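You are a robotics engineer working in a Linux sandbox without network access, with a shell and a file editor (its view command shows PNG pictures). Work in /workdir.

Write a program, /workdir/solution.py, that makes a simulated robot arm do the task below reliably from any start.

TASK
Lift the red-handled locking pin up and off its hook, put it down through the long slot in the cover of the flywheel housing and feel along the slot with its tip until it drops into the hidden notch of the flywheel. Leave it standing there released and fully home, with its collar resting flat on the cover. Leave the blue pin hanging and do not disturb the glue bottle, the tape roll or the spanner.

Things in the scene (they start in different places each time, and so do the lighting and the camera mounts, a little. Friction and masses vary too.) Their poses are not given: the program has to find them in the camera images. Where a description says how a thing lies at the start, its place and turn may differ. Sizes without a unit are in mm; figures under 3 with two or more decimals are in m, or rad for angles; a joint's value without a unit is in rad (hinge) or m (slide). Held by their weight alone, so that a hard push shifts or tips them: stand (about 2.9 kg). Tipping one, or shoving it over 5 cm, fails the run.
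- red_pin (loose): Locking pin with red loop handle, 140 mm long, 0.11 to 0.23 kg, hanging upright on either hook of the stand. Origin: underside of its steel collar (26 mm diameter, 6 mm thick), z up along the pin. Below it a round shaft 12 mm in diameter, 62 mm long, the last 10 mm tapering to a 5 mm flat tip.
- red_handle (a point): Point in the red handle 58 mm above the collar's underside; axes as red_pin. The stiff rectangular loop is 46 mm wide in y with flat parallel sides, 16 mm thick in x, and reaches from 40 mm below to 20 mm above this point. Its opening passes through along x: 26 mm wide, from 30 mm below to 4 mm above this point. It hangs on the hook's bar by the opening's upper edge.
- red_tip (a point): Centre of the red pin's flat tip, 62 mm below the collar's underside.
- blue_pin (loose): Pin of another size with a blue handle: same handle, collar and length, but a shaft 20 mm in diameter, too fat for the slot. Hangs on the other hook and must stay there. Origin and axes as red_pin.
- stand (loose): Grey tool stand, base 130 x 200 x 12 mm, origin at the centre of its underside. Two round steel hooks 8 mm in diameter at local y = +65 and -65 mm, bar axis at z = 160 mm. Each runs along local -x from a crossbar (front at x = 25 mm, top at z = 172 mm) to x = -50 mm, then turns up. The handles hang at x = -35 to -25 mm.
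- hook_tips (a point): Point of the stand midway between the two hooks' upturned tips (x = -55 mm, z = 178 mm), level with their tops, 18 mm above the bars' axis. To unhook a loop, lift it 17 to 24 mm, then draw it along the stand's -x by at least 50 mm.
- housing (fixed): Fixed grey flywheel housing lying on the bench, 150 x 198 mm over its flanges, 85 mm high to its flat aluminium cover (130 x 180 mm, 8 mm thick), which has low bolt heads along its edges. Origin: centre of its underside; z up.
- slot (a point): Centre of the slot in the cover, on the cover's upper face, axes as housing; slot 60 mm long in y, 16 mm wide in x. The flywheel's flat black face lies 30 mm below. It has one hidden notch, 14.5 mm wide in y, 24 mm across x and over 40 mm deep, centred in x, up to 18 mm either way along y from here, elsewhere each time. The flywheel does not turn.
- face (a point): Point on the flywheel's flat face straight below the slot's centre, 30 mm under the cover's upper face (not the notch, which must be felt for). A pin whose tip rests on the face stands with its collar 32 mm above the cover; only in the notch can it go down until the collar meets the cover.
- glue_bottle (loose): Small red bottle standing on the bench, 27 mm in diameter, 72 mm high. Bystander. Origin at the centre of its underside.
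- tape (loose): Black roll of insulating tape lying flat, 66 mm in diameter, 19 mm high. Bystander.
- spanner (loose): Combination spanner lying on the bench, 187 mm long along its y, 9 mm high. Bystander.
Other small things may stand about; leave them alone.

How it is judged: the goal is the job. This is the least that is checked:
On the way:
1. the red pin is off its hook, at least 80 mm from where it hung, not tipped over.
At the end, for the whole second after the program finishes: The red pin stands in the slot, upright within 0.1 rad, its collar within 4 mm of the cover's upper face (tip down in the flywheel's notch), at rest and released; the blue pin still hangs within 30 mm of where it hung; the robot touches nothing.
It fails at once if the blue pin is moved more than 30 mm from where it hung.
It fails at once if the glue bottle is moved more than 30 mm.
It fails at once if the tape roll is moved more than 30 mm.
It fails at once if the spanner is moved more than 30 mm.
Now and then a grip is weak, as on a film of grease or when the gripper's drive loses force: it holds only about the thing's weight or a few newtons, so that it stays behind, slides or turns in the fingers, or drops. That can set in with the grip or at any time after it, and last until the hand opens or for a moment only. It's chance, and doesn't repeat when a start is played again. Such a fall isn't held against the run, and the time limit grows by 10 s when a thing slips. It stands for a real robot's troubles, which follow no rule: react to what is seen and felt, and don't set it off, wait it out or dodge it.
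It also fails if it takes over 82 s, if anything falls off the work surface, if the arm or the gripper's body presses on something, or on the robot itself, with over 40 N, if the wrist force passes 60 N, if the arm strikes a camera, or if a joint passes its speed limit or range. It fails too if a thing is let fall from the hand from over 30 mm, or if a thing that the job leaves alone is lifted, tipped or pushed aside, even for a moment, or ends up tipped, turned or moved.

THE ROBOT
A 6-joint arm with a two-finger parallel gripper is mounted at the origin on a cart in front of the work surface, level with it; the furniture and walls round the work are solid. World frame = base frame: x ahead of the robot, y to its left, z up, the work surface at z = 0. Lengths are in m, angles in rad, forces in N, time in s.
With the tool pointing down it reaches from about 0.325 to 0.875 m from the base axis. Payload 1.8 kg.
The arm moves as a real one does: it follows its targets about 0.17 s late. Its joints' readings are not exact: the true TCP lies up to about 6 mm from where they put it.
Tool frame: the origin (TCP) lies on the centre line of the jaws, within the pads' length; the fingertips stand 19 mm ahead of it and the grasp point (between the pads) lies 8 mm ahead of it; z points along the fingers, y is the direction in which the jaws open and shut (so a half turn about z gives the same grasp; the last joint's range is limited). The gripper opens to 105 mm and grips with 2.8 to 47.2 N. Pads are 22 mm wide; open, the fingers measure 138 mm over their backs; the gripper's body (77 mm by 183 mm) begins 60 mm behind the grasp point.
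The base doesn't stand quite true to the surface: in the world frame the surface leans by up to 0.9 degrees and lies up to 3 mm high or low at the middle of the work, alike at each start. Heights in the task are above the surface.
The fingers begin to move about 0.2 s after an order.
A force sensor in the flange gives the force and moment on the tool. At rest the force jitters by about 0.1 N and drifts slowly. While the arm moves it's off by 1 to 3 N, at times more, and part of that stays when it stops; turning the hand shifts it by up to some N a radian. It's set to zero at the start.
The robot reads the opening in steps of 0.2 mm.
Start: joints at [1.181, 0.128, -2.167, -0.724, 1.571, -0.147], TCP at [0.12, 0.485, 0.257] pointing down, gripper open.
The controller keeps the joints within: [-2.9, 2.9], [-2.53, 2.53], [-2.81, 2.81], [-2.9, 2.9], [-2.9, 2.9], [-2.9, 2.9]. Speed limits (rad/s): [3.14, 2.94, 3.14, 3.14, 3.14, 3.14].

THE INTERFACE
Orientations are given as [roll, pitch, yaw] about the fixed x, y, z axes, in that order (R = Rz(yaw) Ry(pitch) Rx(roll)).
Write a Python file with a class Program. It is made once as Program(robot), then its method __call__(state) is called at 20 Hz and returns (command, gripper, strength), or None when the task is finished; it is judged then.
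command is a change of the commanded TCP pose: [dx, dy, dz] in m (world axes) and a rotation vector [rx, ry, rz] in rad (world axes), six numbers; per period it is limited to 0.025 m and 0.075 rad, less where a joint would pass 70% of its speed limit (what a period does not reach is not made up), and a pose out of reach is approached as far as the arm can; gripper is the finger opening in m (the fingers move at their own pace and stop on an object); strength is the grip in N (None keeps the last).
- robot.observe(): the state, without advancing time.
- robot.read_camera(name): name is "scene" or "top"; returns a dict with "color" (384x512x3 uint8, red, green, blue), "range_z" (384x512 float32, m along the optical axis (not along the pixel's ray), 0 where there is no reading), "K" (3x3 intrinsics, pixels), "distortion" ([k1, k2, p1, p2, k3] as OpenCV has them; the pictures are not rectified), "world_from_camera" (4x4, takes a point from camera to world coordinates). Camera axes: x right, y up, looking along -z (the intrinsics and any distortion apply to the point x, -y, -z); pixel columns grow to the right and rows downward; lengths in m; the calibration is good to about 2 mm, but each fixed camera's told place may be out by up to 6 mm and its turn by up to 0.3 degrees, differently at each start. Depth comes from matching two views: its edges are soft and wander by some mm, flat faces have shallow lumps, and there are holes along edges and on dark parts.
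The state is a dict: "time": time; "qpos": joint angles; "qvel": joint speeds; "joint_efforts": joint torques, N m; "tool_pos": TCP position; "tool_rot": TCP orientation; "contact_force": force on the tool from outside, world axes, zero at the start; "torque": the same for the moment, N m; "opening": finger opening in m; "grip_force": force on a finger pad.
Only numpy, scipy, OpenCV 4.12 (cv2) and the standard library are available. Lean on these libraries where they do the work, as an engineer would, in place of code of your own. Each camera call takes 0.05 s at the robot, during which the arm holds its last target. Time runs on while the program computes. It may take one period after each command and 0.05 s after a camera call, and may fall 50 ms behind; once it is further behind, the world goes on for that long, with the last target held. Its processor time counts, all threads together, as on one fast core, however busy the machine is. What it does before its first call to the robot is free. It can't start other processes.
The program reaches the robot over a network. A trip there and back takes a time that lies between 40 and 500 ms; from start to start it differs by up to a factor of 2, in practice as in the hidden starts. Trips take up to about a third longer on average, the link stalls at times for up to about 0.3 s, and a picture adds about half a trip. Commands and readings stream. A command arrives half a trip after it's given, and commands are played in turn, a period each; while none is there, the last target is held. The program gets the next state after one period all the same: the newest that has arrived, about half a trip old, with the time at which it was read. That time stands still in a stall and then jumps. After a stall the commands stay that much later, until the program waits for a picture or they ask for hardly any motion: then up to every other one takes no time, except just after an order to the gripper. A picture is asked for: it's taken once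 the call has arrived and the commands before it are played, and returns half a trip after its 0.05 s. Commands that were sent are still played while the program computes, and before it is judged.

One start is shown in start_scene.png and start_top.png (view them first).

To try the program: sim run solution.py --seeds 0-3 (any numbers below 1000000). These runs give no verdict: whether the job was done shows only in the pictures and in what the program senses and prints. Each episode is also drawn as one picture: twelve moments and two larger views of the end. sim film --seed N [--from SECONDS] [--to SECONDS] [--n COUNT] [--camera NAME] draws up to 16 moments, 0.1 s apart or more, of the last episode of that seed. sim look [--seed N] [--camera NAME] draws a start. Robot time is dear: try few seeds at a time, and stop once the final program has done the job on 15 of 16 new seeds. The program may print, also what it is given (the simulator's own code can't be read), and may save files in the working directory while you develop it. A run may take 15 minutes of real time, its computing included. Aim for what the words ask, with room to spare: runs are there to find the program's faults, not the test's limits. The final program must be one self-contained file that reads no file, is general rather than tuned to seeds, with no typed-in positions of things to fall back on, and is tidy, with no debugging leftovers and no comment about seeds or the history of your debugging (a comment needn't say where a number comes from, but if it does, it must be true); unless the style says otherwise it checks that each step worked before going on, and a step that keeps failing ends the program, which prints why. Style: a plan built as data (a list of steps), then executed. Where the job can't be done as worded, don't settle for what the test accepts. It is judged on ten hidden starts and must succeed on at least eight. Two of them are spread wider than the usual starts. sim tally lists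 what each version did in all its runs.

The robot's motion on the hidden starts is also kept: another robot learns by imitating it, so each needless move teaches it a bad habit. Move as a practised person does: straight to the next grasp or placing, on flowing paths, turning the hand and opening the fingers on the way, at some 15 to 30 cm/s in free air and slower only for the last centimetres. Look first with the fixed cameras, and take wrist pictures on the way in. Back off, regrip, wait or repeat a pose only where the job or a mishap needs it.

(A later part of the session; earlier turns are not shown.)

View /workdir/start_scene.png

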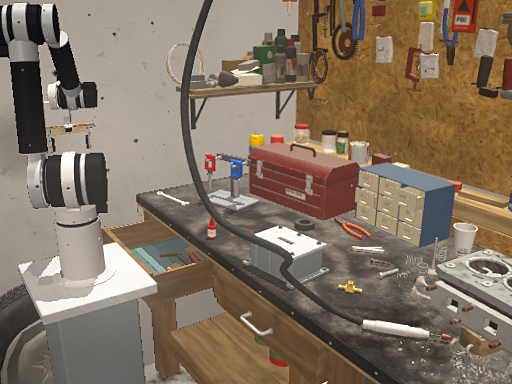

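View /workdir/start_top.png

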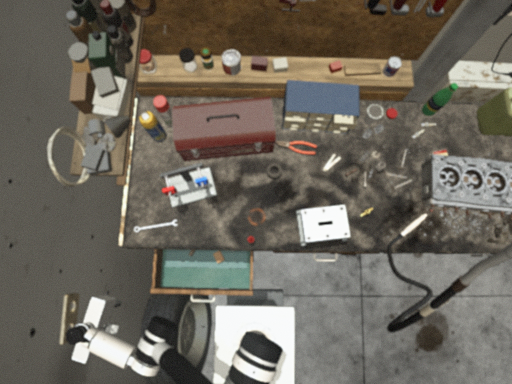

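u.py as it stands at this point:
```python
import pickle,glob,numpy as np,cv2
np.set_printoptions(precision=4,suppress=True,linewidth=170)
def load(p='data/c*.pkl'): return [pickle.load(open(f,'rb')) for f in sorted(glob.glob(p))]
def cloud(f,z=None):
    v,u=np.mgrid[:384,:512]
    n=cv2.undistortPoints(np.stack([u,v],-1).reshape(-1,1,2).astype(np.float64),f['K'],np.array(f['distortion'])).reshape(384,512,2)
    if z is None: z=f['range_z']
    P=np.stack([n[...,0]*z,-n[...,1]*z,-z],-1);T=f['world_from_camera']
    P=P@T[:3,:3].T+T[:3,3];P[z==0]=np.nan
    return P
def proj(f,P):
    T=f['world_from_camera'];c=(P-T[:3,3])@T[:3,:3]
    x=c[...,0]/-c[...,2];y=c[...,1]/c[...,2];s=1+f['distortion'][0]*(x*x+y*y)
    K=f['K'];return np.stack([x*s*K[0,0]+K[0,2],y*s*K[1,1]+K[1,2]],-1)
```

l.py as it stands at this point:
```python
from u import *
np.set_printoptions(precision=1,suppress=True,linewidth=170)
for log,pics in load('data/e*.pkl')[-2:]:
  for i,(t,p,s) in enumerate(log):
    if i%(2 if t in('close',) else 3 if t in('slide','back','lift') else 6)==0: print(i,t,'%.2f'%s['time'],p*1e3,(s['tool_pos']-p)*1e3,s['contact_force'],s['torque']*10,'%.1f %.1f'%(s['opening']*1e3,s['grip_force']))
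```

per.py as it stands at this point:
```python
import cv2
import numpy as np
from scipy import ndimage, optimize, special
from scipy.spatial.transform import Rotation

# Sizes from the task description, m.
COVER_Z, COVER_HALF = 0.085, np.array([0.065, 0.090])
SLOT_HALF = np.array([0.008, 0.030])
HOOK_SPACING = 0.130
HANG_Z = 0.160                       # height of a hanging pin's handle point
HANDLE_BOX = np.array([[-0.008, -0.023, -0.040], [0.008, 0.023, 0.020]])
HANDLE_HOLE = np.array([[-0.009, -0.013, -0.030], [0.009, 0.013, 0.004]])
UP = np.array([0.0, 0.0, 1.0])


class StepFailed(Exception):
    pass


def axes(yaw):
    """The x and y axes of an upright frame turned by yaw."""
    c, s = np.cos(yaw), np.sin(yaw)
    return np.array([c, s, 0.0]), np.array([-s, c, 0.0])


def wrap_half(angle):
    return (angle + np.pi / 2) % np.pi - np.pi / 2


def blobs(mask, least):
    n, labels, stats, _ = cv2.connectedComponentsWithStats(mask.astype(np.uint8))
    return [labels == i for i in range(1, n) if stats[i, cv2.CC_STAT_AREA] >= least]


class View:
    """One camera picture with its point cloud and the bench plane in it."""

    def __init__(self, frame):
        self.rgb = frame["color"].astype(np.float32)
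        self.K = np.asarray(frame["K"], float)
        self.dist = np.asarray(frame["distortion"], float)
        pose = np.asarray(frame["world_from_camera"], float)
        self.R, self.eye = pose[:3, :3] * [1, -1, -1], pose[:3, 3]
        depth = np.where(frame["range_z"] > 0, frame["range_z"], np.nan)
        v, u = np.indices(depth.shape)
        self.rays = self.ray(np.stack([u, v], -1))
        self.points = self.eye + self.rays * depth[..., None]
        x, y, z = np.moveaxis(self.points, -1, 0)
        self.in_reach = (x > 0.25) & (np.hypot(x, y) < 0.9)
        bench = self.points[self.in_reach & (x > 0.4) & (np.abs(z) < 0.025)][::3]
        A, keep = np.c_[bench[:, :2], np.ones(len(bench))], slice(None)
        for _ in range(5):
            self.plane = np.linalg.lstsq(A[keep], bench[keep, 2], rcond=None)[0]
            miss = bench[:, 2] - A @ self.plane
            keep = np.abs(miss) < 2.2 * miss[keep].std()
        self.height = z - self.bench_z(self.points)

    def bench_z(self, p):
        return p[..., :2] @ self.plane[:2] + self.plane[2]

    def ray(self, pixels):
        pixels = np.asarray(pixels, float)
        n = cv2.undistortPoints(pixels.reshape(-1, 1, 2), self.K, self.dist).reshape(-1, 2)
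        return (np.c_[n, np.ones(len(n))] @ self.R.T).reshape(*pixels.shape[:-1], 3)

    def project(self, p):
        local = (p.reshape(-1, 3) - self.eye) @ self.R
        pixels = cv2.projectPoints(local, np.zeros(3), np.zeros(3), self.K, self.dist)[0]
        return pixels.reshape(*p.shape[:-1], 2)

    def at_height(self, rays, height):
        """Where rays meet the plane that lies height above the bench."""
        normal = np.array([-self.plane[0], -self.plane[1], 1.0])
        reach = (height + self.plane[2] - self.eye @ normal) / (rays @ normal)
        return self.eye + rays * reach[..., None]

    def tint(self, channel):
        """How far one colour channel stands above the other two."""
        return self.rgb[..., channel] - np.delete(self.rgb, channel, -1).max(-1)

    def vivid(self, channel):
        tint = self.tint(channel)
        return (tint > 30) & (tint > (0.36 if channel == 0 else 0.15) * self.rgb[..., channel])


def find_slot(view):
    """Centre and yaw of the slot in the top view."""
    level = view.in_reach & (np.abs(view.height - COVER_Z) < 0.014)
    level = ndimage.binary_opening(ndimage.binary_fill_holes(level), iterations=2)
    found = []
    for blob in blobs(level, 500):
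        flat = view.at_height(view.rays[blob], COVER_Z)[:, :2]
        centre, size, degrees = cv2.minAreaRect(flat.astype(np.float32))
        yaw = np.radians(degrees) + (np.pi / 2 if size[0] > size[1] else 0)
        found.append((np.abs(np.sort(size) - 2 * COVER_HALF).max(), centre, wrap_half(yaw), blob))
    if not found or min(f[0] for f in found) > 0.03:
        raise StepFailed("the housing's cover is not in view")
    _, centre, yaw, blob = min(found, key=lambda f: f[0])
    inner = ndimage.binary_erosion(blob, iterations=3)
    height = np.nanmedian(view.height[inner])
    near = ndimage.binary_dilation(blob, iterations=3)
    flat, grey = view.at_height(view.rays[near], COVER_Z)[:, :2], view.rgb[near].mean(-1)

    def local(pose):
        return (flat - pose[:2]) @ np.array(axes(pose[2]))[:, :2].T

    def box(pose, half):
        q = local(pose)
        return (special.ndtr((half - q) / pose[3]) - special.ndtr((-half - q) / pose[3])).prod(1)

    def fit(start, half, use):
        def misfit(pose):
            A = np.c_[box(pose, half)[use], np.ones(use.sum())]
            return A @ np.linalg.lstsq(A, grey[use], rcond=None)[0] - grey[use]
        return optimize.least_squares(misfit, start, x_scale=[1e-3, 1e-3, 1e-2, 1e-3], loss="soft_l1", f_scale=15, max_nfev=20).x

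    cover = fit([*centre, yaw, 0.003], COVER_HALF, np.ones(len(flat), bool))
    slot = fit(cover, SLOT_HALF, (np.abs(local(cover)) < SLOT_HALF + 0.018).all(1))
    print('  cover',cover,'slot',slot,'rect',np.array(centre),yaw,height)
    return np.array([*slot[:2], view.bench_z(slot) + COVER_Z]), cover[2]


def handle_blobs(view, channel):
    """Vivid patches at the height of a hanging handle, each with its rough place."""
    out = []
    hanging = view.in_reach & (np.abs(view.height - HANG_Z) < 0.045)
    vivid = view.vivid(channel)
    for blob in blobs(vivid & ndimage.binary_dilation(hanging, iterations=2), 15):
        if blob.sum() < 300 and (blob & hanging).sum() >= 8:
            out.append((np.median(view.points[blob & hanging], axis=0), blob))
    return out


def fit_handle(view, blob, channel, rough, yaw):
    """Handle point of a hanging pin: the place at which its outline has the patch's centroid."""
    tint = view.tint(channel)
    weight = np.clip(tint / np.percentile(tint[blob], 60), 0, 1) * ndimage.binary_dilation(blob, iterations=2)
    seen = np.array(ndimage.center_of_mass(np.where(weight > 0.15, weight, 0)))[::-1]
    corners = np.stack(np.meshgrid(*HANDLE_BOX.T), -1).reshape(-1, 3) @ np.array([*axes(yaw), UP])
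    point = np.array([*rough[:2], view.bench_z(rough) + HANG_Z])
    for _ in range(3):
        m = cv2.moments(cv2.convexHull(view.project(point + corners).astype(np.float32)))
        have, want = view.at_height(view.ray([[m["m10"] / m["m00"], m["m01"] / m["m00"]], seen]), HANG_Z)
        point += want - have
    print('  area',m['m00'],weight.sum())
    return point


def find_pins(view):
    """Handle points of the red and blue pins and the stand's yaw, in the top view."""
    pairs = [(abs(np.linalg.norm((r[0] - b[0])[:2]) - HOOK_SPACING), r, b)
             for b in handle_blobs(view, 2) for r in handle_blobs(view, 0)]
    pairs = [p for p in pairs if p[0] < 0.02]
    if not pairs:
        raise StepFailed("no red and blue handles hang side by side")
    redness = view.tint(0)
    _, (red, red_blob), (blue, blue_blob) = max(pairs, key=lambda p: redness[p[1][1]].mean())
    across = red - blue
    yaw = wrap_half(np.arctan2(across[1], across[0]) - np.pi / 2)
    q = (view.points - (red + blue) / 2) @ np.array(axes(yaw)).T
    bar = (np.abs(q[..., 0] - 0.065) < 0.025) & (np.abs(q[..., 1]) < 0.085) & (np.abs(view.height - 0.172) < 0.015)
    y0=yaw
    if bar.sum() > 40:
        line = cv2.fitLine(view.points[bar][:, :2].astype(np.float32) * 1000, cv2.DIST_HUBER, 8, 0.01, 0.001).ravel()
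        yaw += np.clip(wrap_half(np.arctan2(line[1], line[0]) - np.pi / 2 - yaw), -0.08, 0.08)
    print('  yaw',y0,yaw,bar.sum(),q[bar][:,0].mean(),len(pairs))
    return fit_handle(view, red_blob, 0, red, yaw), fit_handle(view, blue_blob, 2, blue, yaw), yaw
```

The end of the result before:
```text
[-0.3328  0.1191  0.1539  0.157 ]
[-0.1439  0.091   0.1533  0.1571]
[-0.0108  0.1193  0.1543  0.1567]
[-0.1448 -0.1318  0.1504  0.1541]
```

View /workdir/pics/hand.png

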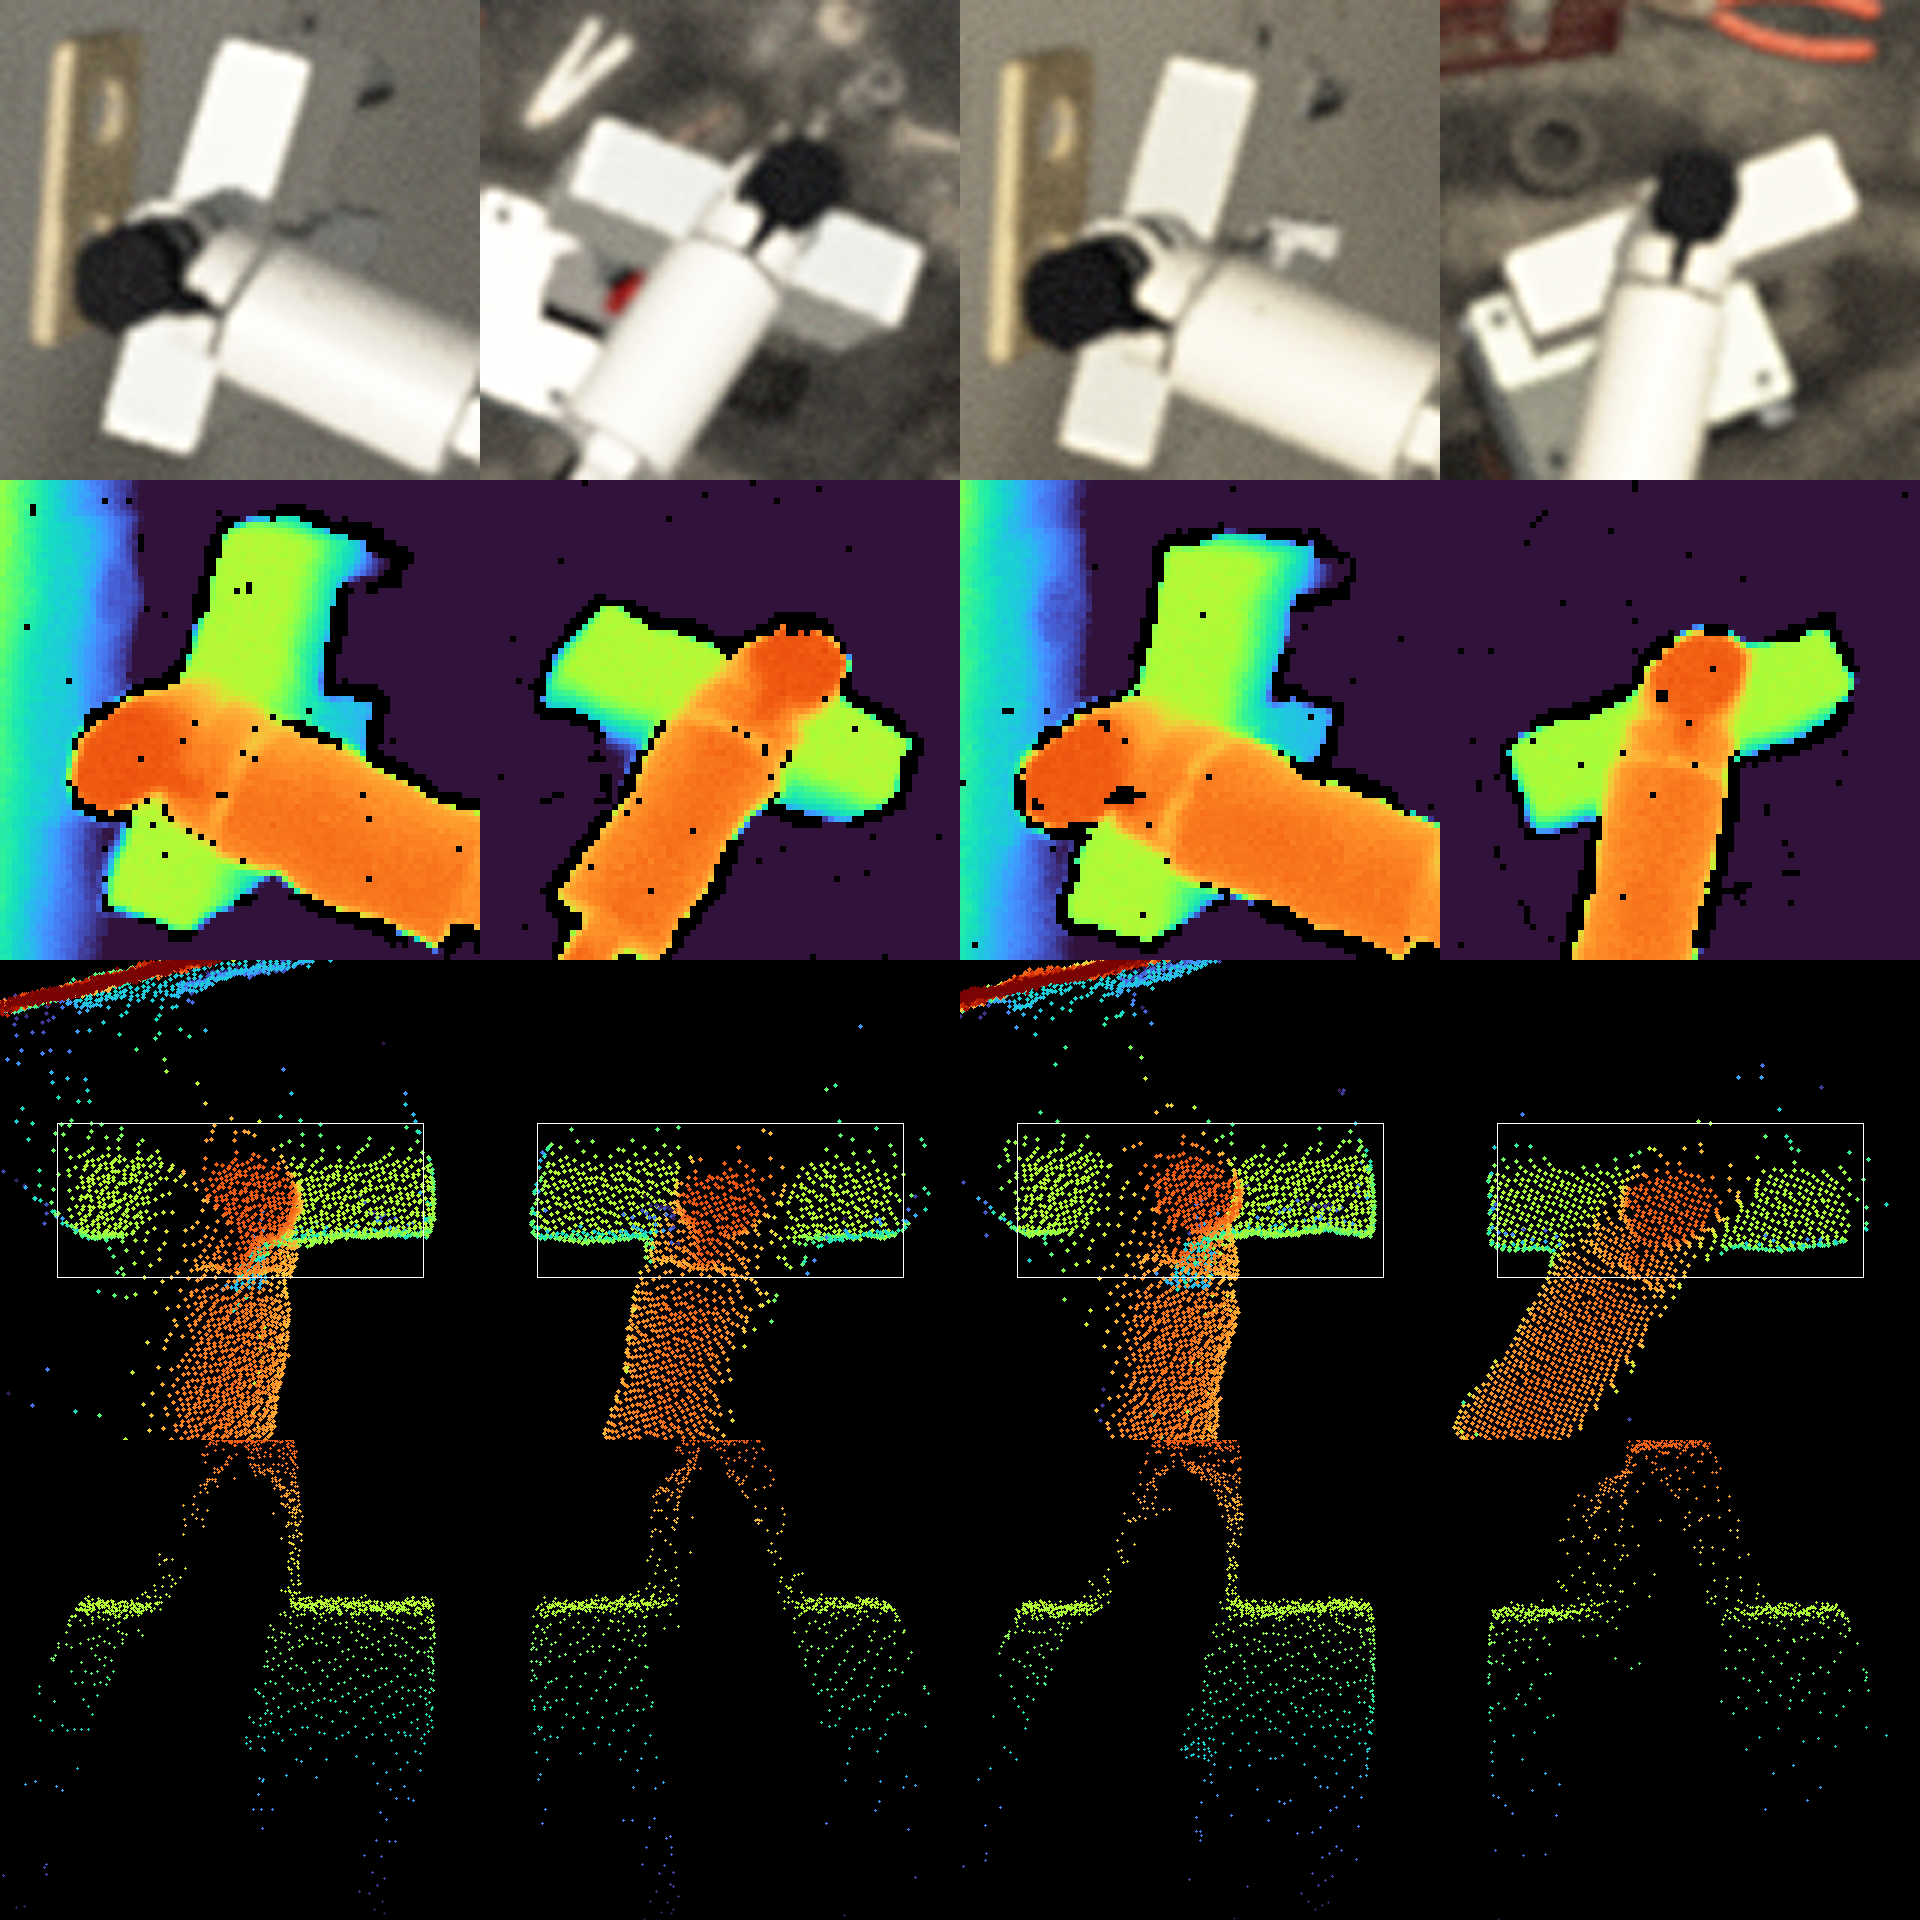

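```bash
cd /workdir; cat > h.py <<'E'
from u import *
from per import *
np.set_printoptions(precision=1)
L=[(f,st) for log,pics in load('data/e*.pkl') for tag,c,f,st in pics if c=='top']+[(d['top'][0],d['st']) for d in load()]
for f,st in L:
    v=View(f);R=Rotation.from_euler('xyz',st['tool_rot']).as_matrix()*[1,-1,-1];c=st['tool_pos']+R[:,2]*.157
    q=(v.points-c)@R
    m=(abs(q[...,0])<.014)&(abs(abs(q[...,1])-.062)<.016)&(abs(q[...,2])<.02);dz=np.median(q[m][:,2])
    g=v.rgb.mean(-1)
    def S(x,y):
        x,y=np.broadcast_arrays(x,y);p=v.project(c+np.stack([x,y,0*x+dz],-1)@R.T);return ndimage.map_coordinates(g,[p[...,1],p[...,0]],order=3)
    t=np.arange(-.014,.014,.0002);e=[]
    for s in(-1,1):
      for w in(-1,1):
        pr=S(s*(.022+t[:,None]),w*np.linspace(.058,.078,10)).mean(1);e.append(s*(.022+t[np.argmin(np.gradient(pr))]))
    for s in(-1,1):
        pr=S(np.linspace(-.012,.012,10),s*(.09+t[:,None])).mean(1);e.append(s*(.09+t[np.argmin(np.gradient(pr))]))
    e=np.array(e)*1e3
    cap=(np.hypot(q[...,0],q[...,1])<.012)&(q[...,2]>.05)
    print(e,'size',np.array([(e[2]+e[3]-e[0]-e[1])/2,e[5]-e[4]]),'world off',R@np.array([e[:4].mean(),e[4:].mean(),dz*1e3]),'bench %.1f'%(v.bench_z(c)*1e3),'cap %.1f'%((np.median(q[cap][:,2])-dz)*1e3))
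E
python3 h.py
```

```text
[-21.  -19.8  26.2  27.2 -99.2  87.2] size [ 47.1 186.4] world off [ 6.6  1.6 -0.1] bench -9.6 cap 84.9
[-21.  -20.8  26.2  27.8 -94.6  93.2] size [ 47.9 187.8] world off [ 2.5 -1.8  0.7] bench -1.3 cap 84.7
[-18.6 -18.   27.2  28.  -89.4  96. ] size [ 45.9 185.4] world off [-2.1  5.3 -0.6] bench -8.7 cap 84.4
[-26.2 -25.4  22.2  22.6 -88.   98.8] size [ 48.2 186.8] world off [-3.5  4.5 -2.7] bench -4.7 cap 84.3
[-21.  -19.8  26.2  27.  -99.   87.2] size [ 47.  186.2] world off [6.5 1.6 0. ] bench -9.6 cap 84.1
[-19.2 -18.2  27.   27.8 -89.4  95.8] size [ 46.1 185.2] world off [-2.1  5.   0. ] bench -8.7 cap 83.3
[-28.6 -28.   18.4  18.6 -95.6  90.2] size [ 46.8 185.8] world off [ 1.4 -5.4  2.2] bench -4.9 cap 85.1
[-23.6 -22.8  25.2  25.6 -99.4  87.4] size [ 48.6 186.8] world off [ 6.1 -0.4  5.8] bench -0.4 cap 85.0
[-22.8 -21.6  24.8  25.6 -95.   91.2] size [ 47.4 186.2] world off [ 2.2  1.  -5.6] bench -13.9 cap 84.3
[-22.8 -21.6  25.   26.2 -92.   94.2] size [ 47.8 186.2] world off [-0.7  1.9 -3.7] bench -10.9 cap 84.4
```

```bash
cd /workdir; python3 - <<'E'
s=open('per.py').read()
a=s.index('def fit_handle');b=s.index('def find_pins')
s=s[:a]+'''def render_handle(view, point, frame, occluders, corner, size):
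    """How much of each pixel in a square window shows the handle's x, y and z faces.

    The handle has its handle point at point and its axes in frame's columns;
    occluders are boxes in the same axes that may hide it.
    """
    fine = (np.arange(3 * size) - 1) / 3
    rays = view.ray(np.stack(np.meshgrid(corner[0] + fine, corner[1] + fine), -1)) @ frame
    eye = (view.eye - point) @ frame
    nearest, face = np.full(rays.shape[:2], np.inf), np.full(rays.shape[:2], -1)
    for i, box in enumerate([*HANDLE_BARS, *occluders]):
        a, b = (box[0] - eye) / rays, (box[1] - eye) / rays
        enter = np.minimum(a, b)
        hit = enter.max(-1) < np.minimum(np.maximum(a, b).min(-1), nearest)
        nearest[hit] = enter[hit].max(-1)
        face[hit] = enter[hit].argmax(-1) if i < len(HANDLE_BARS) else -1
    return cv2.resize(np.float32(face[..., None] == np.arange(3)), (size, size), interpolation=cv2.INTER_AREA)


def fit_handle(view, point, frame, occluders, size=28):
    """Pixel at which the handle point lies, by matching the drawn handle to the picture's redness."""
    pixel = view.project(point)
    corner = np.round(view.project(point - 0.01 * frame[:, 2])).astype(int) - size // 2
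    seen = view.tint(0)[corner[1]:corner[1] + size, corner[0]:corner[0] + size].ravel()
    faces = render_handle(view, point, frame, occluders, corner, size)
    spectrum = np.fft.fft2(faces.astype(float), axes=(0, 1))

    def misfit(p):
        moved = ndimage.fourier_gaussian(ndimage.fourier_shift(spectrum, (p[1], p[0], 0)), (p[2], p[2], 0))
        A = np.c_[np.fft.ifft2(moved, axes=(0, 1)).real.reshape(-1, 3), np.ones(size * size)]
        misfit.k=optimize.nnls(A, seen)[0]
        return A @ misfit.k - seen

    r=optimize.least_squares(misfit, [0.1, 0.1, 0.6], max_nfev=15)
    print('  fit',r.x,misfit.k,r.fun.std())
    return pixel + r.x[:2]


'''+s[b:]
s=s.replace('''HANDLE_BOX = np.array([[-0.008, -0.023, -0.040], [0.008, 0.023, 0.020]])
HANDLE_HOLE = np.array([[-0.009, -0.013, -0.030], [0.009, 0.013, 0.004]])
''','''HANDLE_BARS = 1e-3 * np.array([[[-8, -23, 4], [8, 23, 20]], [[-8, -23, -40], [8, 23, -30]],
                               [[-8, -23, -30], [8, -13, 4]], [[-8, 13, -30], [8, 23, 4]]])
HOOK_BARS = 1e-3 * np.array([[[-25, -4, -3], [55, 4, 3]], [[-28, -4, 0], [-20, 4, 17]]])
''')
s=s.replace("    return fit_handle(view, red_blob, 0, red, yaw), fit_handle(view, blue_blob, 2, blue, yaw), yaw","""    red[2] = view.bench_z(red) + HANG_Z
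    pixel = fit_handle(view, red, np.array([*axes(yaw), UP]).T, HOOK_BARS)
    return view.at_height(view.ray(pixel), HANG_Z), blue, yaw""")
open('per.py','w').write(s)
E
cat > t3.py <<'E'
from u import *
from per import *
old=[[.635,.0673],[.5867,.3272],[.4805,.1689],[.5959,.0657],[.5038,.2648],[.4901,.2793]]
for d,o in zip(load(),old):
    v=View(d['top'][0]);r,b,y=find_pins(v);print(r,r[:2]-o)
E
python3 t3.py
```

```text
  yaw 0.25416996385537605 0.22044435341889468 106 0.06529784274819031 1
  fit [-0.0213 -0.4574  0.968 ] [ 53.4718 476.4131 199.4369   0.    ] 10.649545664723421
[0.631  0.0662 0.1562] [-0.004  -0.0011]
  yaw 0.36551336210999263 0.3048268874459943 107 0.06338068499008528 1
  fit [-1.3294 -0.1451  0.9193] [ 67.2134 124.2355 203.519    2.5861] 9.888106404245699
[0.5832 0.3243 0.1538] [-0.0035 -0.0029]
  yaw -0.1523785592326563 -0.1272486448287964 99 0.06209067074390806 1
  fit [-0.5857 -0.032   0.7197] [ 51.0488  51.3588 178.3774   0.6918] 5.236253240381479
[0.4781 0.1673 0.1597] [-0.0024 -0.0016]
  yaw 0.04310084847008966 -0.0031692981719970703 117 0.06598737014548378 1
  fit [ 0.0282 -0.3954  0.9814] [  0.     593.2149 196.9005   0.    ] 9.3241842768206
[0.5908 0.0652 0.165 ] [-0.0051 -0.0005]
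  yaw 0.10291375843920436 0.06210866768891421 104 0.0659760026889947 1
  fit [-0.9415 -0.4174  0.7856] [ 87.0327  62.334  177.5551   5.9001] 6.750328603747729
[0.5016 0.2623 0.1492] [-0.0022 -0.0025]
  yaw 0.03442656151680268 0.013137491541453272 107 0.06253684133879787 1
  fit [-1.8952 -0.6059  0.8114] [116.8179  71.5486 178.4054   0.    ] 9.35708210415493
[0.4886 0.2762 0.1507] [-0.0015 -0.0031]
```

```bash
cd /workdir; python3 - <<'E'
s=''.join(l for l in open('per.py') if "print('  " not in l and 'y0=yaw' not in l and 'inner' not in l)
s=s.replace("enter[hit].argmax(-1) if","enter[hit].argmax(-1) // 2 if").replace("np.arange(3)), (size","np.arange(2)), (size").replace("real.reshape(-1, 3)","real.reshape(-1, 2)").replace("the handle's x, y and z faces","the handle's sides, and its end faces")
s=s.replace('''        misfit.k=optimize.nnls(A, seen)[0]
        return A @ misfit.k - seen''','''        return A @ optimize.nnls(A, seen)[0] - seen''').replace('''    r=optimize.least_squares(misfit, [0.1, 0.1, 0.6], max_nfev=15)
    return pixel + r.x[:2]''','''    return pixel + optimize.least_squares(misfit, [0.1, 0.1, 0.6], max_nfev=15).x[:2]''')
s+='''

def hand_offset(view, tcp, frame):
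    """Where the top view shows the hand, less where the joints put it; None if it is not seen."""
    centre = tcp + HAND_BACK_Z * frame[:, 2]
    x, y, z = np.moveaxis((view.points - centre) @ frame, -1, 0)
    on_back = (np.abs(x) < 0.014) & (np.abs(np.abs(y) - 0.062) < 0.016) & (np.abs(z) < 0.02)
    if on_back.sum() < 15:
        return None
    dz = np.median(z[on_back])
    grey = view.rgb.mean(-1)
    shifts = np.arange(-0.018, 0.018, 0.0002)

    def fall(axis, side, along):
        """Outward fall of brightness over one edge of the back, for each shift."""
        q = np.full((len(shifts), len(along), 3), dz)
        q[..., axis], q[..., 1 - axis] = side * HAND_BACK_HALF[axis] + shifts[:, None], along
        u, v = np.moveaxis(view.project(centre + q @ frame.T), -1, 0)
        profile = ndimage.map_coordinates(grey, [v, u], order=1).mean(1)
        return np.maximum(-side * ndimage.gaussian_filter1d(profile, 7, order=1), 0.01)

    wings = np.r_[np.linspace(-0.078, -0.058, 8), np.linspace(0.058, 0.078, 8)]
    dx = shifts[np.argmax(fall(0, -1, wings) * fall(0, 1, wings))]
    middle = dx + np.linspace(-0.014, 0.014, 10)
    dy = shifts[np.argmax(fall(1, -1, middle) * fall(1, 1, middle))]
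    return frame @ [dx, dy, dz]


def flowing_path(points, speeds, radii, end_speed=0.0):
    """One position per period along a polyline with rounded corners and a speed for each leg."""
    curve, limit = [points[0]], [0.0]

    def add(piece, speed):
        curve.extend(piece)
        limit.extend([speed] * len(piece))

    def line(end, speed):
        add(np.linspace(curve[-1], end, int(norm(end - curve[-1]) / 0.0005) + 3)[1:], speed)

    for i, radius in enumerate(radii, 1):
        back, ahead = curve[-1] - points[i], points[i + 1] - points[i]
        first = points[i] + back * min(0.98, radius / (norm(back) + 1e-9))
        last = points[i] + ahead * min(0.6, radius / (norm(ahead) + 1e-9))
        line(first, speeds[i - 1])
        t = np.linspace(0, 1, 41)[1:, None]
        add((1 - t) ** 2 * first + 2 * t * (1 - t) * points[i] + t ** 2 * last, max(speeds[i - 1:i + 1]))
    line(points[-1], speeds[-1])
    curve, v = np.array(curve), np.array(limit)
    ds = norm(np.diff(curve, axis=0), axis=1) + 1e-9
    turn = norm(np.diff(np.diff(curve, axis=0) / ds[:, None], axis=0), axis=1) + 1e-9
    v[1:-1] = np.minimum(v[1:-1], np.sqrt(ACCEL * (ds[1:] + ds[:-1]) / 2 / turn))
    v[-1] = end_speed
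    for i in range(len(ds)):
        v[i + 1] = min(v[i + 1], (v[i] ** 2 + 2 * ACCEL * ds[i]) ** 0.5)
    for i in reversed(range(len(ds))):
        v[i] = min(v[i], (v[i + 1] ** 2 + 2 * ACCEL * ds[i]) ** 0.5)
    t = np.r_[0, np.cumsum(2 * ds / (v[1:] + v[:-1]))]
    ticks = np.linspace(0, t[-1], int(np.ceil(t[-1] / PERIOD)) + 1)[1:]
    return np.stack([np.interp(ticks, t, c) for c in curve.T], 1)

from numpy.linalg import norm
from collections import deque
PERIOD=.05;ACCEL=.7;HAND_BACK_Z=.157;HAND_BACK_HALF=(.0236,.093)
FLIP=Rotation.from_euler('x',np.pi)
def upright(y): return Rotation.from_euler('z',y)
class Program:
    def __init__(s,r): s.r=r;s.g=s.run();s.tag='';s.open=.105;s.grip=40;s.hist=deque(maxlen=8);s.p=np.zeros(3)
    def __call__(s,st):
        s.fresh=not s.hist or st['time']>s.hist[-1]['time']
        if s.fresh:s.hist.append(st)
        s.st=st;return next(s.g,None)
    def pic(s,c): return View(s.r.read_camera(c))
    def off(s,v):
        st=s.r.observe();o=hand_offset(v,st['tool_pos'],(Rotation.from_euler('xyz',st['tool_rot'])*FLIP).as_matrix());print('off',np.round(o*1e3,1));return o,st['tool_pos']
    def F(s,n=1): return np.mean([h['contact_force'] for h in list(s.hist)[-n:]],0)
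    def go(s,p,R=None):
        R=s.R if R is None else R
        c=np.r_[p-s.p,(R*s.R.inv()).as_rotvec()];s.p=np.array(p);s.R=R;return c,s.open,s.grip
    def wait(s,t):
        for i in range(int(t/PERIOD)): yield s.go(s.p)
    def settle(s,tol=.003):
        for i in range(30):
            if norm(s.st['tool_pos']-s.p)<tol:break
            yield s.go(s.p)
    def move(s,pts,v,r,yaw=None,span=(0,.7)):
        P=flowing_path([s.p]+pts,v,r);R0=s.R;w=np.zeros(3) if yaw is None else (upright(yaw)*R0.inv()).as_rotvec()
        for i,p in enumerate(P):
            u=np.clip(((i+1)/len(P)-span[0])/(span[1]-span[0]),0,1);yield s.go(p,Rotation.from_rotvec(w*u*u*(3-2*u))*R0)
    def run(s):
        s.p=s.st['tool_pos'].copy();s.R=Rotation.from_euler('xyz',s.st['tool_rot'])*FLIP
        v=s.pic('top');s.r.read_camera('scene');slot,hy=find_slot(v);red,blue,sy=find_pins(v);print(slot,hy,red,sy)
        o,_=s.off(v)
        g=red-o-UP*.002;s.open=.08;s.tag='reach'
        yield from s.move([g+UP*.08,g],[.3,.1],[.04],sy)
        yield from s.settle();s.tag='close';s.open=.03
        yield from s.wait(.1);f0=s.F(4);o,tcp=s.off(s.pic('top'))
        inhand=s.R.inv().apply(red-o-tcp);print('inhand',inhand*1e3);inhand[1]=0;inhand[2]-=.12
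        while s.st['grip_force']<20: yield s.go(s.p)
        s.tag='lift';X,Y=axes(sy)
        yield from s.move([g+UP*.021],[.08],[]);yield from s.settle();print('weight',s.F(4)-f0);s.tag='draw'
        hx,hyy=axes(hy);tip=upright(hy).apply(inhand);above=slot-o-tip+UP*.03+hyy*.016
        e=s.p-X*.07
        yield from s.move([e,e+UP*.16,above+UP*.1,above],[.1,.2,.25,.15],[.015,.04,.05],hy,(.4,.9));s.tag='hover'
        yield from s.settle();o,_=s.off(s.pic('top'));s.r.read_camera('scene');s.tag='down'
        z=slot-o-tip;s.z=z;s.hy=hy
        yield from s.move([z+hyy*.016+UP*.005],[.06],[]);f0=s.F(8)
        F=lambda:s.F()-f0
        d=lambda:z[2]-s.st['tool_pos'][2]
        side=lambda a:a*np.sign(F()@a)*np.clip(abs(F()@a)-1,0,3)*.0001
        while F()[2]<3 and d()<.066: yield s.go(s.p+s.fresh*(side(hx)-UP*(.0004 if .028<z[2]-s.p[2]<.038 else .0008)))
        print('touch',d())
        if d()<.02: return
        s.tag='slide'
        if d()<.036:
          while (s.p-z)@hyy>-.024 and F()[2]>1.5 and norm(F())<35: yield s.go(s.p+s.fresh*(side(hx)-hyy*.0005+UP*np.clip(F()[2]-8,-8,8)*.00002))
          y=(s.st['tool_pos']-z)@hyy;print('lost',y,(s.p-z)@hyy);s.tag='seat'
          yield s.go(s.p+hyy*(y-.004-(s.p-z)@hyy))
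          while F()[2]<8 and z[2]-s.p[2]<.07: yield s.go(s.p+s.fresh*(side(hx)+side(hyy)-UP*.0008))
        print('end',d());s.tag='rel';s.open=.08
        yield from s.wait(.8);s.r.read_camera('scene')
        yield from s.move([s.p+UP*.08],[.15],[]);yield from s.settle();s.r.read_camera('scene')
'''
open('exp2.py','w').write(s)
E
cat > wrap2.txt <<'E'

import pickle,time
_P=Program
class _Rob:
    def __init__(s,r,o): s.r=r;s.o=o
    def observe(s): return s.r.observe()
    def read_camera(s,c): f=s.r.read_camera(c);s.o.pics.append((s.o.tag,c,f,s.r.observe()));return f
class Program(_P):
    def __init__(s,r): s.log=[];s.pics=[];super().__init__(_Rob(r,s))
    def __call__(s,st):
        o=super().__call__(st);s.log.append((s.tag,s.p.copy(),st))
        if o is None: n=time.time_ns();print('log',n);pickle.dump((s.log,s.pics,s.z,s.hy),open(f'/workdir/data/f{n}.pkl','wb'))
        return o
E
cat wrap2.txt >> exp2.py; sim run exp2.py --seeds 0-2
cat > l.py <<'E'
from u import *
from per import axes,UP
np.set_printoptions(precision=1,suppress=True,linewidth=170)
for log,pics,z,hy in load('data/f*.pkl')[-3:]:
  A=np.array([*axes(hy),UP]);L=[l for l in log if l[0] in('down','slide','seat','rel')];f0=np.mean([l[2]['contact_force'] for l in L[:10]],0);print()
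  for i,(t,p,s) in enumerate(L):
    if i%(2 if t=='slide' else 4 if t=='seat' else 7)==0: print(t,'%.2f'%s['time'],A@(p-z)*1e3,A@(s['tool_pos']-z)*1e3,A@(s['contact_force']-f0))
E
python3 l.py
```

```text
seed 0: ran (19.36 s, 0.29 s of it while the program computed)
  peaks (forces smoothed over 0.04 s; joint_speed as a share of its limit): {'wrist_N': 24.86, 'joint_speed': 0.21}
  printed:
    [ 0.56589355 -0.30041794  0.0836014 ] -0.3963626912570635 [0.63115166 0.06704958 0.15625851] 0.20870557625825015
    off [ 6.5  1.5 -0.1]
    off [ 5.7 -1.9 -0.5]
    inhand [1.03382528 2.57170774 1.06838325]
    weight [-0.13140116  0.52084134 -1.86653603]
    off [ 2.6 -2.   0.5]
    touch 0.0610726845399992
    end 0.0610726845399992
    log 1799216827430647151
seed 1: ran (21.55 s, 0.07 s of it while the program computed)
  peaks (forces smoothed over 0.04 s; joint_speed as a share of its limit): {'wrist_N': 37.46, 'joint_speed': 0.2}
  printed:
    [ 0.56894148 -0.05857455  0.08026241] 0.35592814478701085 [0.58364645 0.32404026 0.15393158] 0.3193849643045148
    off [-2.2  5.3 -0.7]
    off [-2.3  5.1 -0.2]
    inhand [-0.3136128  -0.40590693  0.38320229]
    weight [-0.07785532 -0.18760294 -1.30965568]
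    off [-3.8  5.  -2.2]
    touch 0.03031850319910831
    lost 0.0027476240037217752 -0.004999999999999951
    end 0.062065775589412564
    log 1799216830578413123
seed 2: ran (21.24 s, 0.1 s of it while the program computed)
  peaks (forces smoothed over 0.04 s; joint_speed as a share of its limit): {'wrist_N': 25.76, 'joint_speed': 0.22}
  printed:
    [ 0.54918373 -0.16172374  0.09083923] -0.3295835845454447 [0.59056428 0.06453382 0.16487258] 0.007979067164011866
    off [ 6.2 -0.7  6.3]
    off [4.  0.  7.7]
    inhand [ 1.72833182 -1.29117713 -1.28442452]
    weight [-0.39339303  0.19750013 -1.81708126]
    off [2.8 0.1 6.8]
    touch 0.03155385963731047
    lost 0.013145801410921441 0.003500000000000082
    end 0.06313642247647405
    log 1799216830320919703
seed 0 drawn, picture: /workdir/pics/film_11_0.png
seed 1 drawn, picture: /workdir/pics/film_11_1.png
seed 2 drawn, picture: /workdir/pics/film_11_2.png
3 run

down 9.53 [-2.7 14.7 30.2] [-2.  14.7 33.9] [ 0.3  0.  -0.5]
down 10.38 [-0.6 15.7 10.9] [-2.1 14.7 30. ] [-0.4  0.   0.3]
down 10.73 [ 0.  16.   1.8] [-0.8 14.4  9.8] [ 0.1 -0.1 -0.5]
down 11.08 [ 0.  16.  -3.8] [-0.  14.6  2.8] [ 0.  -0.1 -0.6]
down 11.43 [ 0.  16.  -9.4] [-0.  16.5 -3.1] [-0.2  0.4 -0.4]
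down 11.78 [  0.  16. -15.] [-0.  16.5 -8.7] [ 0.5  0.2 -0.1]
down 12.13 [  0.   16.  -20.6] [ -0.   16.5 -14.3] [-0.1  0.1 -0.4]
down 12.47 [  0.   16.  -26.2] [ -0.   16.5 -19.7] [-0.5  0.3  0.4]
down 12.83 [  0.   16.  -30.2] [ -0.   16.5 -25.5] [-0.   0.2  0.2]
down 13.18 [  0.  16. -33.] [  0.   16.5 -29.3] [-0.1  0.2 -0. ]
down 13.53 [  0.   16.  -35.8] [ -0.   16.5 -32.2] [-0.4  0.5 -0.3]
down 13.88 [  0.  16. -39.] [ -0.   16.5 -35. ] [-0.1  0.1 -0.3]
down 14.23 [  0.   16.  -44.6] [  0.1  16.5 -38.2] [-0.3  0.   0.2]
down 14.57 [  0.   16.  -50.2] [ -0.   16.5 -43.8] [-0.  -0.1  0.2]
down 14.93 [  0.   16.  -55.8] [ -0.   16.5 -49.3] [ 0.3 -0.  -0.4]
down 15.28 [  0.   16.  -61.4] [  0.   16.5 -55.1] [ 0.   0.3 -0. ]
down 15.63 [  0.  16. -67.] [  0.   16.5 -60.7] [ 0.4  0.3 -0.2]
rel 15.97 [  0.  16. -67.] [  2.7  16.1 -61.2] [-10.9   2.9  25.2]
rel 16.33 [  0.  16. -67.] [  0.8  16.4 -65.6] [-0.2  0.   2. ]
rel 16.92 [  0.   16.  -45.7] [  0.   16.5 -66.4] [-0.1  0.2  1.8]
rel 17.27 [ 0.  16.   5.2] [ -5.1  17.5 -49.8] [-0.1  0.   1.3]
rel 17.61 [ 0. 16. 13.] [-3.4 17.2  0.5] [-0.7  1.1  1.3]

down 9.23 [-1.1 15.7 28.2] [-0.5 15.7 31.7] [ 0.1  0.1 -0.2]
down 10.19 [-0.2 16.   8.3] [-0.8 15.6 29.4] [-0.1 -0.2  0.1]
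down 10.54 [ 0. 16.  1.] [-0.3 15.6 10.5] [ 0.1  0.2 -0.6]
down 10.88 [ 0.  16.  -4.6] [ 0.2 15.5  2.9] [-0.2 -0.4 -0.3]
down 11.23 [  0.   16.  -10.2] [ 0.1 15.6 -3. ] [-0.3  0.2 -0.2]
down 11.57 [  0.   16.  -15.8] [ 0.1 16.  -8.5] [ 0.3 -0.  -0.3]
down 11.94 [  0.   16.  -21.4] [  0.   16.7 -14.4] [ 0.4 -0.   0.1]
down 12.29 [  0.  16. -27.] [  0.   16.8 -20. ] [ 0.2  0.1 -0.6]
down 12.63 [  0.   16.  -30.6] [  0.   16.8 -25.5] [ 0.2 -0.4 -0.2]
down 12.97 [  0.   16.  -33.4] [  0.   16.8 -29.2] [0.2 0.  0. ]
slide 13.32 [ -0.1  15.  -35.6] [  0.4  16.8 -31.6] [-1.9  0.3  4.9]
slide 13.43 [ -0.6  14.  -35.5] [  0.8  16.8 -31.8] [-4.5  0.4 10. ]
slide 13.53 [ -1.2  13.  -35.3] [  1.1  16.8 -32. ] [-7.1  1.  14.2]
slide 13.64 [ -1.8  12.  -35. ] [  1.4  16.8 -32.1] [-7.1  0.7 15.9]
slide 13.74 [ -2.4  11.  -34.7] [  1.3  16.8 -32.1] [-6.9  0.6 16.7]
slide 13.83 [ -3.   10.  -34.4] [  1.1  16.8 -32.2] [-6.3  0.7 18.6]
slide 13.92 [ -3.6   9.  -34.1] [  0.9  16.8 -32.2] [-5.4  0.8 19.7]
slide 14.04 [ -4.2   8.  -33.7] [  0.7  16.8 -32.4] [-4.6  0.6 21.8]
slide 14.13 [ -4.8   7.  -33.4] [  0.5  16.6 -32.5] [-3.8  2.2 24. ]
slide 14.24 [ -5.3   6.  -33.1] [  0.3  16.2 -32.6] [-3.1  4.5 24.7]
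slide 14.34 [ -5.3   5.  -32.8] [ -0.4  15.8 -32.5] [-0.5  6.3 20. ]
slide 14.43 [ -5.3   4.  -32.5] [ -1.   14.9 -32.5] [ 1.7  3.6 16.4]
seat 14.63 [ -4.9   9.2 -33.9] [ -4.4  11.5 -35.2] [ 3.2  1.2 -0.1]
seat 14.83 [ -3.7   9.2 -37.1] [ -4.7   7.4 -32.7] [ 4.4  0.5 -1.5]
seat 15.03 [ -2.5   9.2 -40.3] [ -4.7   7.3 -32.2] [ 4.5  0.8 -0.8]
seat 15.24 [ -1.4   9.2 -43.5] [ -4.5   7.1 -34.3] [3.8 0.3 0.8]
seat 15.44 [ -0.2   9.2 -46.7] [ -4.    8.  -40.6] [4.3 0.2 1. ]
seat 15.62 [  0.6   9.2 -49.9] [ -3.7   9.4 -44.4] [2.8 0.1 0.7]
seat 15.83 [  0.8   9.2 -53.1] [ -2.1   9.8 -47.7] [-0.2 -0.1  0. ]
seat 16.04 [  0.8   9.2 -56.3] [  0.    9.7 -49.9] [-0.3 -0.2  0.1]
seat 16.23 [  0.6   9.2 -59.5] [  0.8   9.7 -52.5] [-2.  -0.   0.6]
seat 16.44 [ -0.5   9.2 -62.7] [  1.4   9.7 -55.4] [-7.6  0.3  1.2]
seat 16.64 [ -1.7   9.2 -65.9] [  2.2   9.6 -57.9] [-10.   -0.1   2.1]
seat 16.79 [ -2.6   9.2 -68.3] [  2.3   9.6 -59.5] [-8.4 -0.4  1.7]
seat 17.02 [ -3.2   9.2 -69.9] [  1.8   9.7 -62.4] [-5.2 -0.3  1.1]
rel 17.18 [ -3.5   9.2 -70.7] [  1.8   9.7 -63.2] [-9.6 -0.5  7.8]
rel 17.54 [ -3.5   9.2 -70.7] [  2.8   9.6 -63.4] [2.  0.7 1.7]
rel 17.88 [ -3.5   9.2 -70.7] [ -1.6   9.9 -68.5] [0.  0.1 0.9]
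rel 18.56 [ -3.5   9.2 -34.5] [ -3.6  10.1 -70.2] [0.2 0.4 1. ]
rel 18.89 [-3.5  9.2  8.4] [ -8.8  10.4 -48.1] [0.3 0.5 0.2]
rel 19.26 [-3.5  9.2  9.3] [-6.5 10.3  0.7] [-0.1 -0.4  1.5]

down 9.12 [-1.4 16.4 27.2] [-0.7 16.5 30.7] [-0.3  0.2 -0.3]
down 10.07 [-0.2 16.1  8.1] [-0.7 16.6 28.1] [ 0.3  0.1 -0. ]
down 10.42 [ 0. 16.  1.] [-0.2 16.3  9.6] [ 0.2  0.1 -0.6]
down 10.77 [ 0.  16.  -4.6] [ 0.3 16.   2.7] [ 0.  -0.3 -0.4]
down 11.11 [  0.   16.  -10.2] [ 0.2 16.  -3.1] [ 0.2  0.1 -0.2]
down 11.47 [  0.   16.  -15.8] [ 0.2 16.  -8.9] [ 0.5 -0.4 -0.4]
down 11.80 [  0.   16.  -21.4] [  0.2  16.  -14.1] [-0.1 -0.2 -0.4]
down 12.17 [  0.  16. -27.] [  0.2  16.  -20. ] [-0.  -0.1 -0.5]
down 12.52 [  0.   16.  -30.6] [  0.2  16.  -25.6] [-0.2  0.3  0.5]
down 12.86 [  0.   16.  -33.4] [  0.2  16.  -29.3] [-0.3  0.2 -0. ]
slide 13.12 [ -0.   15.  -34.7] [  0.9  15.6 -30.4] [-0.5  0.9  6.3]
slide 13.20 [ -0.1  14.  -34.7] [  1.2  15.4 -30.5] [-1.5  1.1  9.5]
slide 13.31 [ -0.1  13.  -34.5] [  1.7  15.1 -30.6] [-1.3  1.8 12.4]
slide 13.42 [ -0.2  12.  -34.2] [  2.   14.9 -30.7] [-1.9  1.8 15.4]
slide 13.52 [ -0.5  11.  -33.9] [  2.2  14.8 -30.8] [-2.2  2.2 17.9]
slide 13.62 [ -0.7  10.  -33.6] [  2.2  14.8 -30.8] [-2.3  1.8 18.8]
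slide 13.72 [ -1.    9.  -33.3] [  2.2  14.7 -30.8] [-2.8  1.7 18.9]
slide 13.82 [ -1.2   8.  -33. ] [  2.2  14.8 -30.8] [-2.1  1.8 18.7]
slide 13.92 [ -1.4   7.  -32.6] [  2.2  14.7 -30.8] [-2.2  2.1 19. ]
slide 14.02 [ -1.7   6.  -32.3] [  2.2  14.8 -30.8] [-2.1  1.9 18.5]
slide 14.12 [ -1.8   5.  -32. ] [  1.9  14.1 -30.9] [-1.6  3.5 19. ]
slide 14.21 [ -1.8   4.  -31.7] [  1.5  13.3 -30.8] [-0.8  3.8 19.1]
slide 14.32 [ -1.8   3.  -31.4] [  1.1  12.4 -30.8] [-0.5  3.6 18.4]
slide 14.42 [ -1.8   2.  -31.1] [  0.9  11.4 -30.7] [-0.   3.5 14.4]
slide 14.52 [ -1.8   1.  -30.9] [  0.6  10.5 -30.6] [ 0.2  2.9 12.9]
slide 14.62 [ -1.8   0.  -30.8] [  0.4   9.6 -30.6] [ 0.6  2.6 11.3]
slide 14.72 [ -1.8  -1.  -30.7] [  0.2   8.7 -30.5] [ 0.6  1.9 10.2]
slide 14.81 [ -1.8  -2.  -30.6] [ -0.1   7.8 -30.5] [0.8 1.5 8.3]
slide 14.92 [ -1.8  -3.  -30.7] [ -0.3   6.9 -30.4] [0.6 1.8 6.7]
slide 15.01 [ -1.8  -4.  -30.8] [ -0.6   6.1 -30.4] [0.4 1.  5.4]
slide 15.12 [ -1.8  -5.  -30.9] [ -1.    4.  -30.6] [-0.2  0.9  3.5]
seat 15.31 [ -1.8  -1.3 -33.3] [ -2.1  -0.7 -31.5] [ 0.2  0.3 -1. ]
seat 15.51 [ -1.8  -1.3 -36.5] [ -1.9  -2.9 -30.8] [ 0.3  0.3 -0.2]
seat 15.72 [ -1.8  -1.3 -39.7] [ -1.9  -2.9 -32.2] [ 0.2  0.1 -0.9]
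seat 15.92 [ -1.8  -1.3 -42.9] [ -0.7  -3.7 -33.7] [ 0.3  0.3 -0.3]
seat 16.11 [ -1.8  -1.3 -46.1] [ -1.9  -2.9 -37.8] [-0.6 -0.7 -0.3]
seat 16.31 [ -1.8  -1.3 -49.3] [ -2.   -2.4 -41.3] [ 0.   0.1 -0.3]
seat 16.52 [ -1.8  -1.3 -52.5] [ -1.5  -1.1 -44.7] [-0.4 -0.  -0.4]
seat 16.71 [ -1.8  -1.3 -55.7] [ -1.4  -0.8 -47.8] [-0.1  0.  -0.4]
seat 16.92 [ -1.8  -1.3 -58.9] [ -1.4  -0.8 -51.1] [ 0.2 -0.2 -0.1]
seat 17.11 [ -1.8  -1.3 -62.1] [ -1.5  -0.8 -54.2] [-0.1 -0.1 -0.1]
seat 17.32 [ -1.8  -1.3 -65.3] [ -1.4  -0.8 -57.5] [ 0.2 -0.2 -0.4]
seat 17.52 [ -1.8  -1.3 -68.5] [ -1.5  -0.8 -60.7] [ 0.3 -0.3 -0.4]
rel 17.77 [ -1.8  -1.3 -70.1] [  0.2  -1.9 -62.1] [-2.3  1.7 14.6]
rel 18.12 [ -1.8  -1.3 -70.1] [  1.8  -3.1 -63.4] [ 0.7 -1.2  0.9]
rel 18.46 [ -1.8  -1.3 -69.2] [ -0.9  -1.2 -68.9] [-0.3 -0.4  1.7]
rel 19.12 [ -1.8  -1.3 -26.4] [ -2.4  -0.2 -70.6] [-0.1 -0.3  0.8]
rel 19.48 [-1.8 -1.3  9.9] [ -5.2   1.7 -36.1] [-0.1 -0.2  0.8]
rel 19.82 [-1.8 -1.3  9.9] [-3.6  0.7  5.6] [ 0.2 -0.4  1.5]
```

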